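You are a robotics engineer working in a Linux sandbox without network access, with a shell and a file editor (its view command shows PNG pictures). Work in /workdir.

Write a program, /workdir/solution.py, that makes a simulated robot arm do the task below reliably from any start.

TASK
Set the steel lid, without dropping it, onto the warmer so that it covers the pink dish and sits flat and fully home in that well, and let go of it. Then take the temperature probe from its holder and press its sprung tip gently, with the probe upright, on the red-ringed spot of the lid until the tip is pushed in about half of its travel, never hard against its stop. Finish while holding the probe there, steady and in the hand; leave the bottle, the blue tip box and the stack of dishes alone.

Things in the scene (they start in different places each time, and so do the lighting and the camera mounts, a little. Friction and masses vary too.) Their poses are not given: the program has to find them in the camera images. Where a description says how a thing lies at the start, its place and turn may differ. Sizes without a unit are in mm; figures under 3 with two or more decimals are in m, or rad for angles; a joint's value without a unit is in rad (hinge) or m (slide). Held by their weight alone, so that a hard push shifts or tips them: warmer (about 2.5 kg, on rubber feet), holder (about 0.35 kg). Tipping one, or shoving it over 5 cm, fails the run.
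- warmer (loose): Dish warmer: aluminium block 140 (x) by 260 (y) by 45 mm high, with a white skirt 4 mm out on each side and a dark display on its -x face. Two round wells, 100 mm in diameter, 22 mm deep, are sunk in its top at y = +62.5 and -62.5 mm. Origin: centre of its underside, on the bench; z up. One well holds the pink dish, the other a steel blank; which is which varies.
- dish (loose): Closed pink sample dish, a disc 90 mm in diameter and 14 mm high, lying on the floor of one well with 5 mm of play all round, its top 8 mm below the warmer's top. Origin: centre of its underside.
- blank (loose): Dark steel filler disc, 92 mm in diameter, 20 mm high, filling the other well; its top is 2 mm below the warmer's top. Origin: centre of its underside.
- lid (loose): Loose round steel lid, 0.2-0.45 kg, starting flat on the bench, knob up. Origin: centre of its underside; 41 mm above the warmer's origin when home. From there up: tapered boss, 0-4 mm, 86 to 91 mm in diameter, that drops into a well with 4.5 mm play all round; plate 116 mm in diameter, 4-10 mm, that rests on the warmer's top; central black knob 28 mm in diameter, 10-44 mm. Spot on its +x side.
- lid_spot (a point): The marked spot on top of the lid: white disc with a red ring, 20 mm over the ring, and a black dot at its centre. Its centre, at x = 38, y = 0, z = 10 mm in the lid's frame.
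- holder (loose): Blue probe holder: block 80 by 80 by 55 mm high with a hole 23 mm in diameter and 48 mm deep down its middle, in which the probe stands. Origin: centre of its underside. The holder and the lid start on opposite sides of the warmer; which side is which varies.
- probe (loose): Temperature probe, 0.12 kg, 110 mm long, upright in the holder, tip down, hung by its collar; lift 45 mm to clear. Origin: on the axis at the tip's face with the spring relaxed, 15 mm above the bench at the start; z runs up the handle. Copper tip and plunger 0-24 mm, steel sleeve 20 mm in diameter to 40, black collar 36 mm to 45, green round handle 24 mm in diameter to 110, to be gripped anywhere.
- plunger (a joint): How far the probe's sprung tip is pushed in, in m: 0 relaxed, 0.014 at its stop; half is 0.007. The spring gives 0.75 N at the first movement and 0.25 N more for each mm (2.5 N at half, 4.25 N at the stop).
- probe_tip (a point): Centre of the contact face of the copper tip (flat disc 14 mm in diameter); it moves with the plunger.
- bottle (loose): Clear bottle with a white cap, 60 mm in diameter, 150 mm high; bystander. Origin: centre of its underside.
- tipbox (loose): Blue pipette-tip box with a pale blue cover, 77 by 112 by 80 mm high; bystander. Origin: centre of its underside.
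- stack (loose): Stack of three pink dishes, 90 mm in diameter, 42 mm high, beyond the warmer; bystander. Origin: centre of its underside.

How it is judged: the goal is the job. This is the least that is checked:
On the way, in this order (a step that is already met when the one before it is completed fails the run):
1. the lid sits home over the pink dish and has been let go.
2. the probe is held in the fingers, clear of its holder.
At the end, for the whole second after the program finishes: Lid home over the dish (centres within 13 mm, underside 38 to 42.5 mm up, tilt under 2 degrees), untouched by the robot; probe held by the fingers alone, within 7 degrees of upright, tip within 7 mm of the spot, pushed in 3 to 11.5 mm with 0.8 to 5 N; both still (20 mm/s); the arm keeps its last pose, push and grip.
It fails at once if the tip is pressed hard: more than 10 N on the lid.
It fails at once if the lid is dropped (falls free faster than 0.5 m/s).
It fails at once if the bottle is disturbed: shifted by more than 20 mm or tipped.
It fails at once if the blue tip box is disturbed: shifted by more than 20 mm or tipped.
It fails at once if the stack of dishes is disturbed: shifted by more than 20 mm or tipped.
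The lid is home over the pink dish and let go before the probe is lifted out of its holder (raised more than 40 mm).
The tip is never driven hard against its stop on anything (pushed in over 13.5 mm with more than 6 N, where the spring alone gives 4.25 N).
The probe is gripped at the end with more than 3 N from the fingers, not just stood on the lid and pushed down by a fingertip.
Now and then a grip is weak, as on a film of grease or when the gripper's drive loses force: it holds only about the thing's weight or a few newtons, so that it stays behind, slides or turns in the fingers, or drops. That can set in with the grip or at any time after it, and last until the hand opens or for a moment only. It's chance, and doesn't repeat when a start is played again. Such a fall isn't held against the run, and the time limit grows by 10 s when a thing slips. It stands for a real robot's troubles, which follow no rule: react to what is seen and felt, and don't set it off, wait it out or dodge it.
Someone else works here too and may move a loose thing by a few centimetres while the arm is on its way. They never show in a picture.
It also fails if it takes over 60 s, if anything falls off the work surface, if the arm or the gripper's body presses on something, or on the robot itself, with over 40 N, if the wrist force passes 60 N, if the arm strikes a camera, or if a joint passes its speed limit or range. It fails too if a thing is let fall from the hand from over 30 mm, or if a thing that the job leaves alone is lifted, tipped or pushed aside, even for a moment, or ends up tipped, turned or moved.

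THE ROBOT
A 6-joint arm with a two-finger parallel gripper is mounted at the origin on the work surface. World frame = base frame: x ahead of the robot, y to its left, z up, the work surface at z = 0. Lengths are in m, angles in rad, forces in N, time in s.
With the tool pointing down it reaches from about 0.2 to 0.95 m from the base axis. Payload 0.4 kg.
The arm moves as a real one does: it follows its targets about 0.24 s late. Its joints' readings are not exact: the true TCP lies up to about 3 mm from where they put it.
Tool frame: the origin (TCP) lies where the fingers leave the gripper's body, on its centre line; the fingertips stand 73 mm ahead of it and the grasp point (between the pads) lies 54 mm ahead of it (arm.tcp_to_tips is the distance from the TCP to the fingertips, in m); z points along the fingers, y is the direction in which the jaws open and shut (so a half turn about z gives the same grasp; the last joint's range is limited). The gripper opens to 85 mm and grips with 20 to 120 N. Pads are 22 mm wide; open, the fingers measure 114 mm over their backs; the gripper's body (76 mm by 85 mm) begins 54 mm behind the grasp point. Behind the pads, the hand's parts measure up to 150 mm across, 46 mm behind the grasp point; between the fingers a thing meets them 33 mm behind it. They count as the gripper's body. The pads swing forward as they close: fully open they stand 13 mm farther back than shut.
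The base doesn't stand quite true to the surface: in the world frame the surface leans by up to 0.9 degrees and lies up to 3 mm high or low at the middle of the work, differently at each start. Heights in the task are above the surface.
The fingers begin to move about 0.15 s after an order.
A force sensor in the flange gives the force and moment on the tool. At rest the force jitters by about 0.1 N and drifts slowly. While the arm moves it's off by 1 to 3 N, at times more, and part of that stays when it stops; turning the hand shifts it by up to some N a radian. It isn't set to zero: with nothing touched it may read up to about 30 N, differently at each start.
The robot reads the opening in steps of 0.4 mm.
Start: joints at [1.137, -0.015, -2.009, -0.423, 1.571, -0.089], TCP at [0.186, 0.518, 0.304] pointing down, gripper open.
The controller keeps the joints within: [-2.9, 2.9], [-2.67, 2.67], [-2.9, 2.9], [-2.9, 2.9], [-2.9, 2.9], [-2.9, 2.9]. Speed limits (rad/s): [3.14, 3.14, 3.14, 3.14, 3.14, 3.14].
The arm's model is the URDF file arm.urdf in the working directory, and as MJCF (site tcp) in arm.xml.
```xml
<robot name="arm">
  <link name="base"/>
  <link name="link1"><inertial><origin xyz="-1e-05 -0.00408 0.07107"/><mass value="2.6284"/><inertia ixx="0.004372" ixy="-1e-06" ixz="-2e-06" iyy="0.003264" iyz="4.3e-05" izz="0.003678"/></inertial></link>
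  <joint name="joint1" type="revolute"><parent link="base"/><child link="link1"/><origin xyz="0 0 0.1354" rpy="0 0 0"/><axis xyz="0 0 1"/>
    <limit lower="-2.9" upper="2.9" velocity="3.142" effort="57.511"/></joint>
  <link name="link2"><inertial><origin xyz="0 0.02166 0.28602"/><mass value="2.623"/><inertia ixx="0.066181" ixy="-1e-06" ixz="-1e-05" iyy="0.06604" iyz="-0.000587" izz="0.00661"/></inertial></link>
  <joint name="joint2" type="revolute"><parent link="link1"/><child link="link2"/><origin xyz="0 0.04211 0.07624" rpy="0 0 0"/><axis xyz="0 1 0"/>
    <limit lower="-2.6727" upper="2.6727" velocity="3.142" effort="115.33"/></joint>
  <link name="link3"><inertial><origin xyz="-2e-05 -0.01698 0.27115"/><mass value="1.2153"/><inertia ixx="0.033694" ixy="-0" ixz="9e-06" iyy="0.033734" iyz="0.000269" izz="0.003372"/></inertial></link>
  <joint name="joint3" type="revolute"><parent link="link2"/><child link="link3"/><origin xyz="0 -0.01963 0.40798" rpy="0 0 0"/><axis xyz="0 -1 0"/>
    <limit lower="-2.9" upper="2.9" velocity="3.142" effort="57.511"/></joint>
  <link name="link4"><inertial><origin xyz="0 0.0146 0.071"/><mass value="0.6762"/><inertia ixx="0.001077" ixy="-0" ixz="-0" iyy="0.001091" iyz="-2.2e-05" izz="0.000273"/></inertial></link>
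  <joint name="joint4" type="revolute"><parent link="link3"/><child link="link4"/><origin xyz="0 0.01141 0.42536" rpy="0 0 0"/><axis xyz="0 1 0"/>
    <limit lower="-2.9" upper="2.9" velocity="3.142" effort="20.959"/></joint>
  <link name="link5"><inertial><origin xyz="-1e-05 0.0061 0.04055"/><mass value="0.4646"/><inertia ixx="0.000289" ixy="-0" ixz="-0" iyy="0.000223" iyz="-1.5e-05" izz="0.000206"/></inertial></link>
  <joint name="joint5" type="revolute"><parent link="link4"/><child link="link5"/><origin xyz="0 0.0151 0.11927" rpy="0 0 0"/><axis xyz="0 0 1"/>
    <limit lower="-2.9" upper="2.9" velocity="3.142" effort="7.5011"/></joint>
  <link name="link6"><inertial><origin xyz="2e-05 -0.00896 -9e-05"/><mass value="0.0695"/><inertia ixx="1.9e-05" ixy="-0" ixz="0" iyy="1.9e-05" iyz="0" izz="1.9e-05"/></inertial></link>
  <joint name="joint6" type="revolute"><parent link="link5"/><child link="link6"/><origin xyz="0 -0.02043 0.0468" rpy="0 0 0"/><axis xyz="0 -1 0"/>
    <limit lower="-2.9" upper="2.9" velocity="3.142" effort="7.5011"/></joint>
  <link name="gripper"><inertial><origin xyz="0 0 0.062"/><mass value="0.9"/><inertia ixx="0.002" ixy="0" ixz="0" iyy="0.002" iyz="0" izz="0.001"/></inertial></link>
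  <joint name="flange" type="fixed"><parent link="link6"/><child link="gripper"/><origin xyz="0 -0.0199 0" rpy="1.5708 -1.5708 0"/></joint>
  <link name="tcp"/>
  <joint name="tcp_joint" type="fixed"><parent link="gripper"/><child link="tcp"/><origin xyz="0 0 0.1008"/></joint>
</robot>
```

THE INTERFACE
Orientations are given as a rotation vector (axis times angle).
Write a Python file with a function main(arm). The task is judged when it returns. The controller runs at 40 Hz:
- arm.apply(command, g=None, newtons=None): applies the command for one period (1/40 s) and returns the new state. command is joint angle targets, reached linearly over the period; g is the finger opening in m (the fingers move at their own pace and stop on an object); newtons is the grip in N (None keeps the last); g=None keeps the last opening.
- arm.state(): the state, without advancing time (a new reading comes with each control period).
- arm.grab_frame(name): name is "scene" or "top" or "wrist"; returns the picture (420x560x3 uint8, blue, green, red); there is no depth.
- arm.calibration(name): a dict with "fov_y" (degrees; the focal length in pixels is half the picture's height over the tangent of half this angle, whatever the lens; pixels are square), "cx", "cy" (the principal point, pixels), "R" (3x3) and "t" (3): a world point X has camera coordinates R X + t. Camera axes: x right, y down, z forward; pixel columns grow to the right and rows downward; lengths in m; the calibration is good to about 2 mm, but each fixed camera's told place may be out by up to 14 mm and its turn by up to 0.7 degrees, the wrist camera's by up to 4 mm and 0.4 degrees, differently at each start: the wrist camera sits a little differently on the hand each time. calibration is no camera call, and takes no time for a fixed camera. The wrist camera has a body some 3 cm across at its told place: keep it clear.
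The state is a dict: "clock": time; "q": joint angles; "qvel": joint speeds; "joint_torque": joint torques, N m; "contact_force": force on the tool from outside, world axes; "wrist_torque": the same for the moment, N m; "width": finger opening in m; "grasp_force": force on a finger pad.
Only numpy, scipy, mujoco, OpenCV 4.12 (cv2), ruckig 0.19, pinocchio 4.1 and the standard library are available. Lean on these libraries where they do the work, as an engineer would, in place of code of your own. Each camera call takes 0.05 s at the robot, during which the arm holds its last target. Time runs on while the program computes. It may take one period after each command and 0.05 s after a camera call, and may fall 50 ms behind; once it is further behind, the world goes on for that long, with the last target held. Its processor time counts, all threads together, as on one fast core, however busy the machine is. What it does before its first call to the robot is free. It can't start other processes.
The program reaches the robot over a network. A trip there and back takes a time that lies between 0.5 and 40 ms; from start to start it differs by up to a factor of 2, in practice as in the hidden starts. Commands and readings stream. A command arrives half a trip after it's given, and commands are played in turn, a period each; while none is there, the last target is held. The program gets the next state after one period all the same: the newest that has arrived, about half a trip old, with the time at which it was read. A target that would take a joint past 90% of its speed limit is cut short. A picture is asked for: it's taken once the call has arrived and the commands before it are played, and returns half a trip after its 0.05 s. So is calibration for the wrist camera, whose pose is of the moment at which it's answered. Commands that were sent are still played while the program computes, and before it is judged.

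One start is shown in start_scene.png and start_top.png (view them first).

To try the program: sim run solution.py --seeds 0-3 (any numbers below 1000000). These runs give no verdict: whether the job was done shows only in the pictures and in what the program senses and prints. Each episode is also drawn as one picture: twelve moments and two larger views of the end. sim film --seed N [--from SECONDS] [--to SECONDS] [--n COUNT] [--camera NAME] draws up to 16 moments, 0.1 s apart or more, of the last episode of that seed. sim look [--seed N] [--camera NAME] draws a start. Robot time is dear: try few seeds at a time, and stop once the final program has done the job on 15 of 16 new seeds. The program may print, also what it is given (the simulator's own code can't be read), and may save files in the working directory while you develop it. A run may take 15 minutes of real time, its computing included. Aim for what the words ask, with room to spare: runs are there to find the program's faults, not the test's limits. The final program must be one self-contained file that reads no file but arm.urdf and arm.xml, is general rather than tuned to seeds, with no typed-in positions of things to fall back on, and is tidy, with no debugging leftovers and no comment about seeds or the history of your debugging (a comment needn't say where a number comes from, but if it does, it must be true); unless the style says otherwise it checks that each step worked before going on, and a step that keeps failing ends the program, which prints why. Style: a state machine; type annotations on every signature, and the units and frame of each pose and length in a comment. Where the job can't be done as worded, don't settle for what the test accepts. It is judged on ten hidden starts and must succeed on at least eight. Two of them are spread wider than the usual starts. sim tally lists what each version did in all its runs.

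View /workdir/start_scene.png

View /workdir/start_top.png

```bash
cd /workdir; ls -la; cat arm.xml; sim --help; nproc
```

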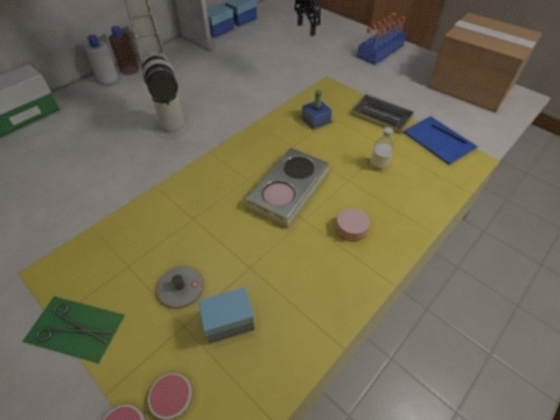

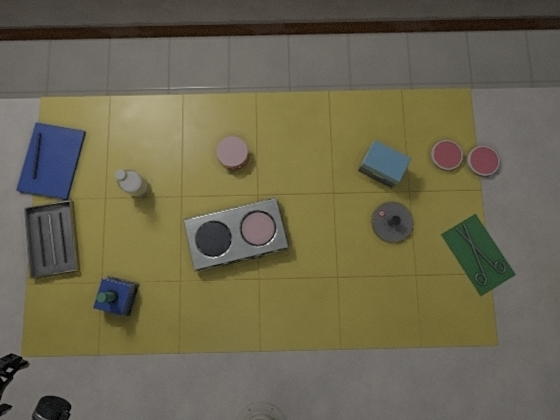

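```text
total 572
drwxr-xr-x  3 agent agent   4096 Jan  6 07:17 .
drwxr-xr-x 23 root  root    4096 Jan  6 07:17 ..
-rw-r--r--  1 agent agent   3029 Jan  1  1970 arm.urdf
-rw-r--r--  1 agent agent   2070 Jan  1  1970 arm.xml
drwxr-xr-x  2 agent agent   4096 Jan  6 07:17 pics
-rw-r--r--  1 agent agent 286152 Jan  1  1970 start_scene.png
-rw-r--r--  1 agent agent 278462 Jan  1  1970 start_top.png
<mujoco model="arm">
  <compiler angle="radian" eulerseq="XYZ"/>
  <worldbody>
    <body name="link1" pos="0 0 0.1354" euler="0 0 0">
      <joint name="joint1" axis="0 0 1" range="-2.9 2.9" armature="0.273"/>
      <inertial pos="-1e-05 -0.00408 0.07107" mass="2.6284" fullinertia="0.004372 0.003264 0.003678 -1e-06 -2e-06 4.3e-05"/>
      <body name="link2" pos="0 0.04211 0.07624" euler="0 0 0">
        <joint name="joint2" axis="0 1 0" range="-2.6727 2.6727" armature="0.505"/>
        <inertial pos="0 0.02166 0.28602" mass="2.623" fullinertia="0.066181 0.06604 0.00661 -1e-06 -1e-05 -0.000587"/>
        <body name="link3" pos="0 -0.01963 0.40798" euler="0 0 0">
          <joint name="joint3" axis="0 -1 0" range="-2.9 2.9" armature="0.174"/>
          <inertial pos="-2e-05 -0.01698 0.27115" mass="1.2153" fullinertia="0.033694 0.033734 0.003372 -0 9e-06 0.000269"/>
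          <body name="link4" pos="0 0.01141 0.42536" euler="0 0 0">
            <joint name="joint4" axis="0 1 0" range="-2.9 2.9" armature="0.0328"/>
            <inertial pos="0 0.0146 0.071" mass="0.6762" fullinertia="0.001077 0.001091 0.000273 -0 -0 -2.2e-05"/>
            <body name="link5" pos="0 0.0151 0.11927" euler="0 0 0">
              <joint name="joint5" axis="0 0 1" range="-2.9 2.9" armature="0.0101"/>
              <inertial pos="-1e-05 0.0061 0.04055" mass="0.4646" fullinertia="0.000289 0.000223 0.000206 -0 -0 -1.5e-05"/>
              <body name="link6" pos="0 -0.02043 0.0468" euler="0 0 0">
                <joint name="joint6" axis="0 -1 0" range="-2.9 2.9" armature="0.00369"/>
                <inertial pos="2e-05 -0.00896 -9e-05" mass="0.0695" fullinertia="1.9e-05 1.9e-05 1.9e-05 -0 0 0"/>
                <body name="gripper" pos="0 -0.0199 0" euler="1.5708 -1.5708 0">
                  <inertial pos="0 0 0.062" mass="0.9" diaginertia="0.002 0.002 0.001"/>
                  <site name="tcp" pos="0 0 0.1008"/>
                </body>
              </body>
            </body>
          </body>
        </body>
      </body>
    </body>
  </worldbody>
</mujoco>usage: sim [-h] {run,look,film,tally} ...

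positional arguments:
  {run,look,film,tally}

options:
  -h, --help            show this help message and exit
4
```

```bash
cd /workdir; sim run --help; sim look --help; sim film --help; sim tally --help; ls pics; for s in 1 2 3 4 5 6; do sim look --seed $s; done; ls pics
```

```text
usage: sim run [-h] [--seeds SEEDS] [--film] program

positional arguments:
  program

options:
  -h, --help     show this help message and exit
  --seeds SEEDS
  --film
usage: sim look [-h] [--seed SEED] [--camera CAMERA]

options:
  -h, --help       show this help message and exit
  --seed SEED
  --camera CAMERA
usage: sim film [-h] [--seed SEED] [--from START] [--to STOP] [--n N]
                [--camera CAMERA]

options:
  -h, --help       show this help message and exit
  --seed SEED
  --from START
  --to STOP
  --n N
  --camera CAMERA
usage: sim tally [-h] [program]

positional arguments:
  program

options:
  -h, --help  show this help message and exit
picture: /workdir/pics/look_1.png
picture: /workdir/pics/look_2.png
picture: /workdir/pics/look_3.png
picture: /workdir/pics/look_4.png
picture: /workdir/pics/look_5.png
picture: /workdir/pics/look_6.png
look_1.png
look_2.png
look_3.png
look_4.png
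look_5.png
look_6.png
```

View /workdir/pics/look_1.png

```bash
cd /workdir; python -c "
import cv2
print(cv2.imread('pics/look_1.png').shape)"; sim look --seed 1 --camera wrist;  sim look --seed 1 --camera top; ls pics
```

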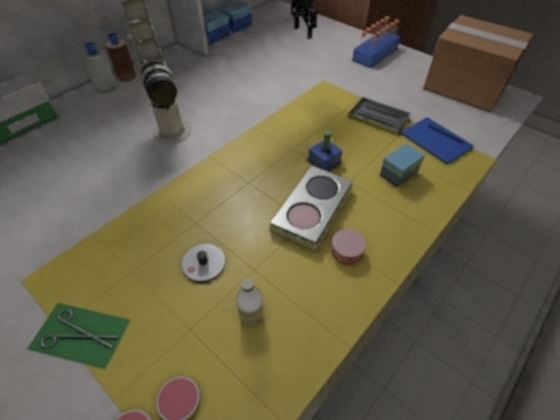

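```text
(420, 560, 3)
picture: /workdir/pics/look_7.png
picture: /workdir/pics/look_8.png
look_1.png
look_2.png
look_3.png
look_4.png
look_5.png
look_6.png
look_7.png
look_8.png
```

```bash
cd /workdir; mkdir -p dev/looks; for s in $(seq 0 23); do for c in top scene; do p=$(sim look --seed $s --camera $c | cut -d' ' -f2); cp $p dev/looks/${c}_$s.png; done; done
python -c "
import cv2,numpy as np
for k in range(2):
  ims=[cv2.imread(f'dev/looks/top_{s}.png') for s in range(12*k,12*k+12)]
  cv2.imwrite(f'dev/m{k}.png',np.vstack([np.hstack(ims[i*3:i*3+3]) for i in range(4)]))
"
```

View /workdir/dev/m0.png

View /workdir/dev/m1.png

View /workdir/pics/look_7.png

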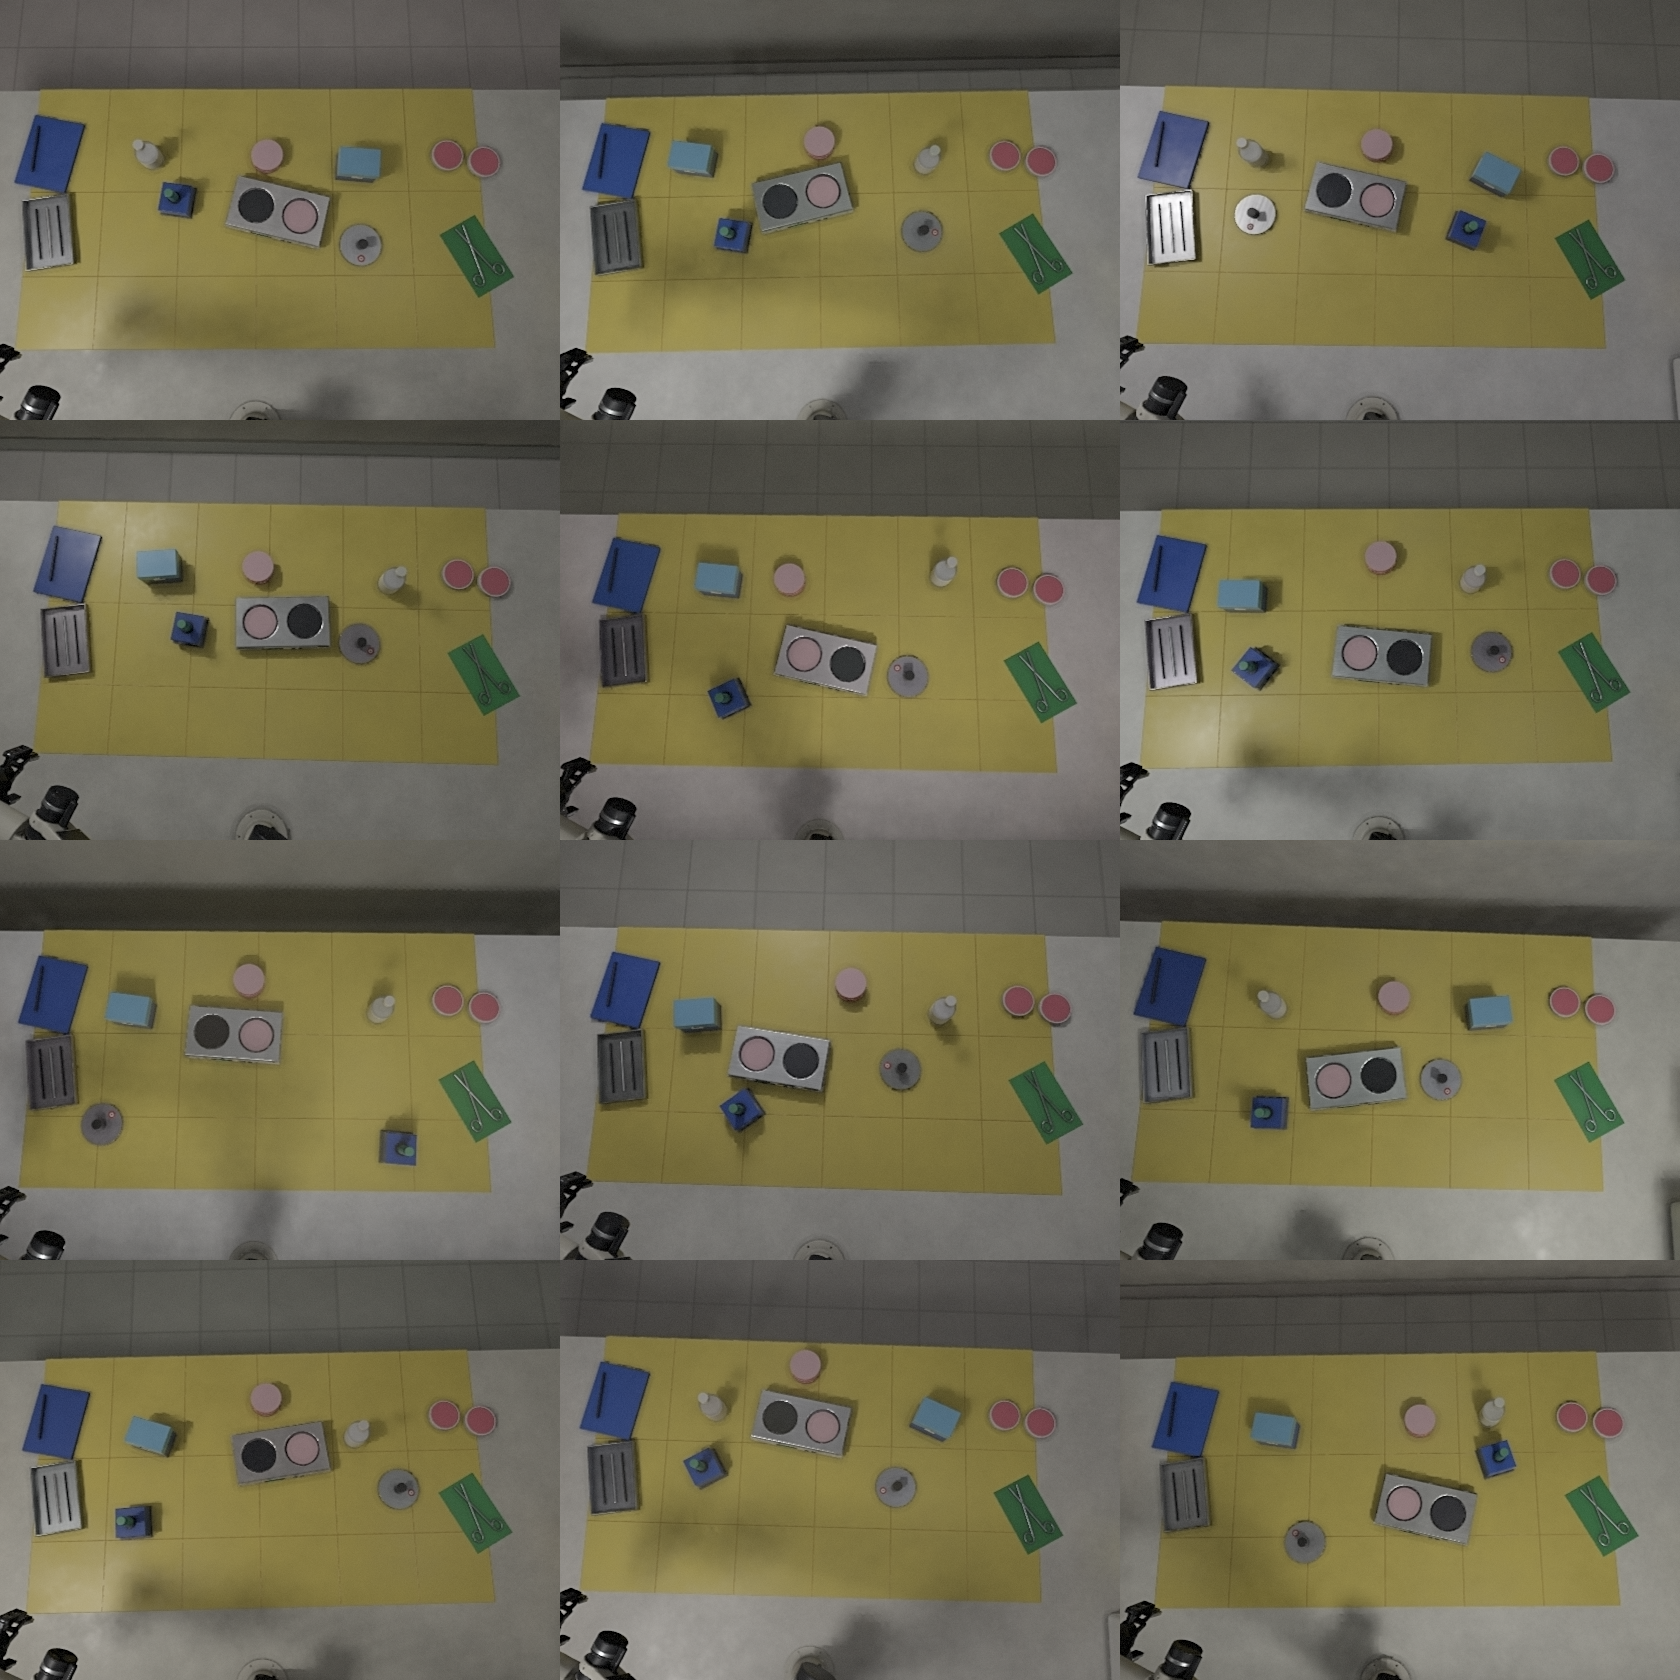

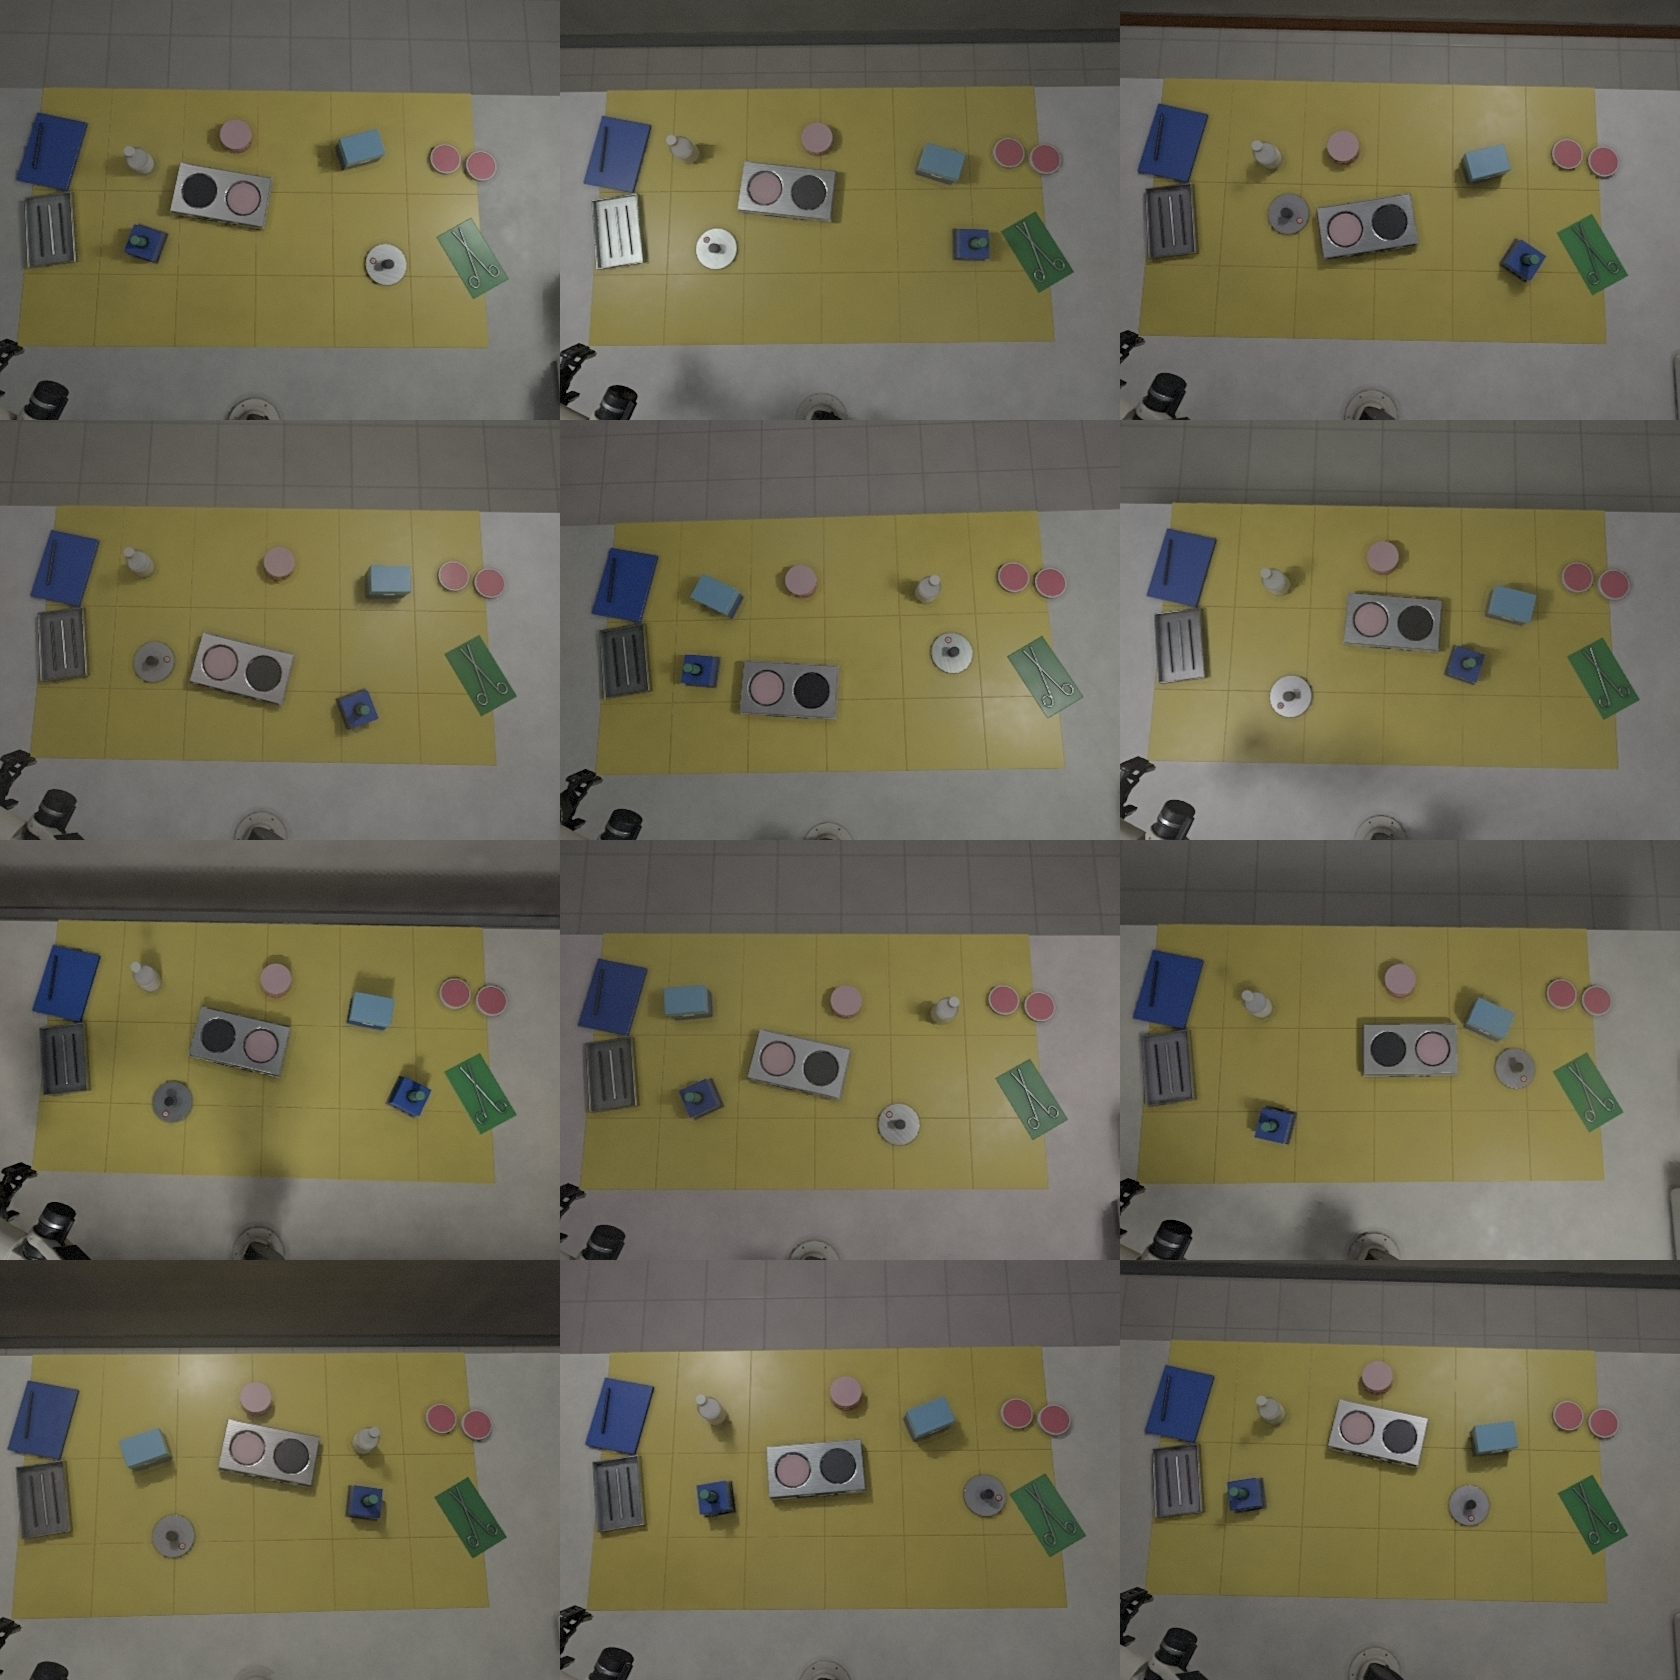

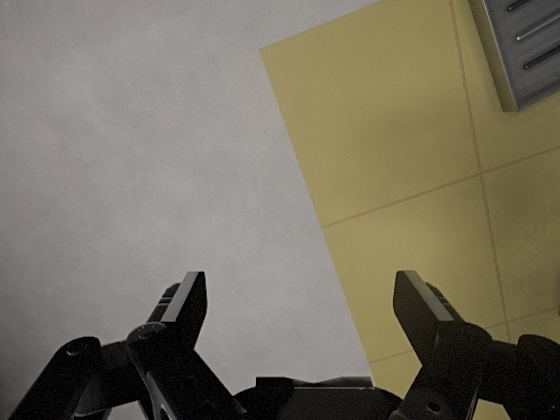

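```bash
cd /workdir; cat > dev/p0.py <<'E'
import numpy as np, cv2, mujoco, pickle, time
np.set_printoptions(precision=4,suppress=True)
def main(arm):
    m=mujoco.MjModel.from_xml_path('arm.xml'); d=mujoco.MjData(m)
    s=arm.state(); print(s); print(arm.tcp_to_tips, [a for a in dir(arm) if not a.startswith('_')])
    d.qpos[:]=s['q']; mujoco.mj_kinematics(m,d); p=d.site_xpos[0].copy(); R=d.site_xmat[0].reshape(3,3).copy()
    print(p,R)
    cal={}
    for n in ['top','scene','wrist']:
        c=arm.calibration(n); cal[n]=c; Rc=np.array(c['R']); C=-Rc.T@np.array(c['t']); print(n,c,C)
    print('cam in tool',R.T@(C-p),R.T@Rc.T)
    pickle.dump(cal,open('dev/cal0.pkl','wb'))
    print(arm.state()['clock'])
E
sim run dev/p0.py --seeds 0
```

```text
seed 0: ran (1.32 s)
  peaks (forces smoothed over 0.04 s; joint_speed as a share of its limit): {'wrist_N': 0.01, 'joint_speed': 0.0}
  printed:
    {'clock': 0.0, 'q': array([ 1.1385, -0.0133, -2.0088, -0.4189,  1.5735, -0.0892]), 'qvel': array([ 0.0004, -0.0002, -0.0005, -0.0003, -0.0004, -0.0002]), 'joint_torque': array([ -0.0185, -13.0042,  16.1782,  -2.858 ,  -0.0101,   0.008 ]), 'contact_force': array([  4.6837,   8.6669, -14.4957]), 'wrist_torque': array([ 0.2181, -0.2737, -0.0927]), 'grasp_force': 0.0, 'width': 0.08532000000000001}
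    0.0726 ['PlanningError', 'apply', 'calibration', 'grab_frame', 'state', 'tcp_to_tips']
    [0.1845 0.5177 0.3022] [[ 0.3364  0.9417 -0.0049]
     [ 0.9417 -0.3364 -0.0041]
     [-0.0055 -0.0032 -1.    ]]
    top {'fov_y': 53.70984570412341, 'cx': 274.88830624111375, 'cy': 208.26972965931876, 'R': array([[-0.013 , -0.9999, -0.0071],
           [-0.9864,  0.014 , -0.164 ],
           [ 0.1641,  0.0049, -0.9864]]), 't': array([-0.046 ,  0.588 ,  1.0977])} [ 0.3992 -0.0596  1.1789]
    scene {'fov_y': 57.989903999006145, 'cx': 282.2645698453065, 'cy': 207.2341472983269, 'R': array([[ 0.7364,  0.6765,  0.0074],
           [ 0.5284, -0.5683, -0.6307],
           [-0.4224,  0.4684, -0.776 ]]), 't': array([-0.3928, -0.2877,  1.4159])} [ 1.0394 -0.561   0.9202]
    wrist {'fov_y': 65.9230761050167, 'cx': 281.3251343998363, 'cy': 205.91994152225317, 'R': array([[ 0.9417, -0.3363, -0.0028],
           [-0.3184, -0.8941,  0.3151],
           [-0.1085, -0.2958, -0.9491]]), 't': array([0.0117, 0.4807, 0.5504])} [0.2018 0.5965 0.3709]
    cam in tool [ 0.0796 -0.0105 -0.0691] [[ 0.0001 -0.9508 -0.3098]
     [ 1.     -0.0001  0.0004]
     [-0.0004 -0.3098  0.9508]]
    0.0083
1 run
```

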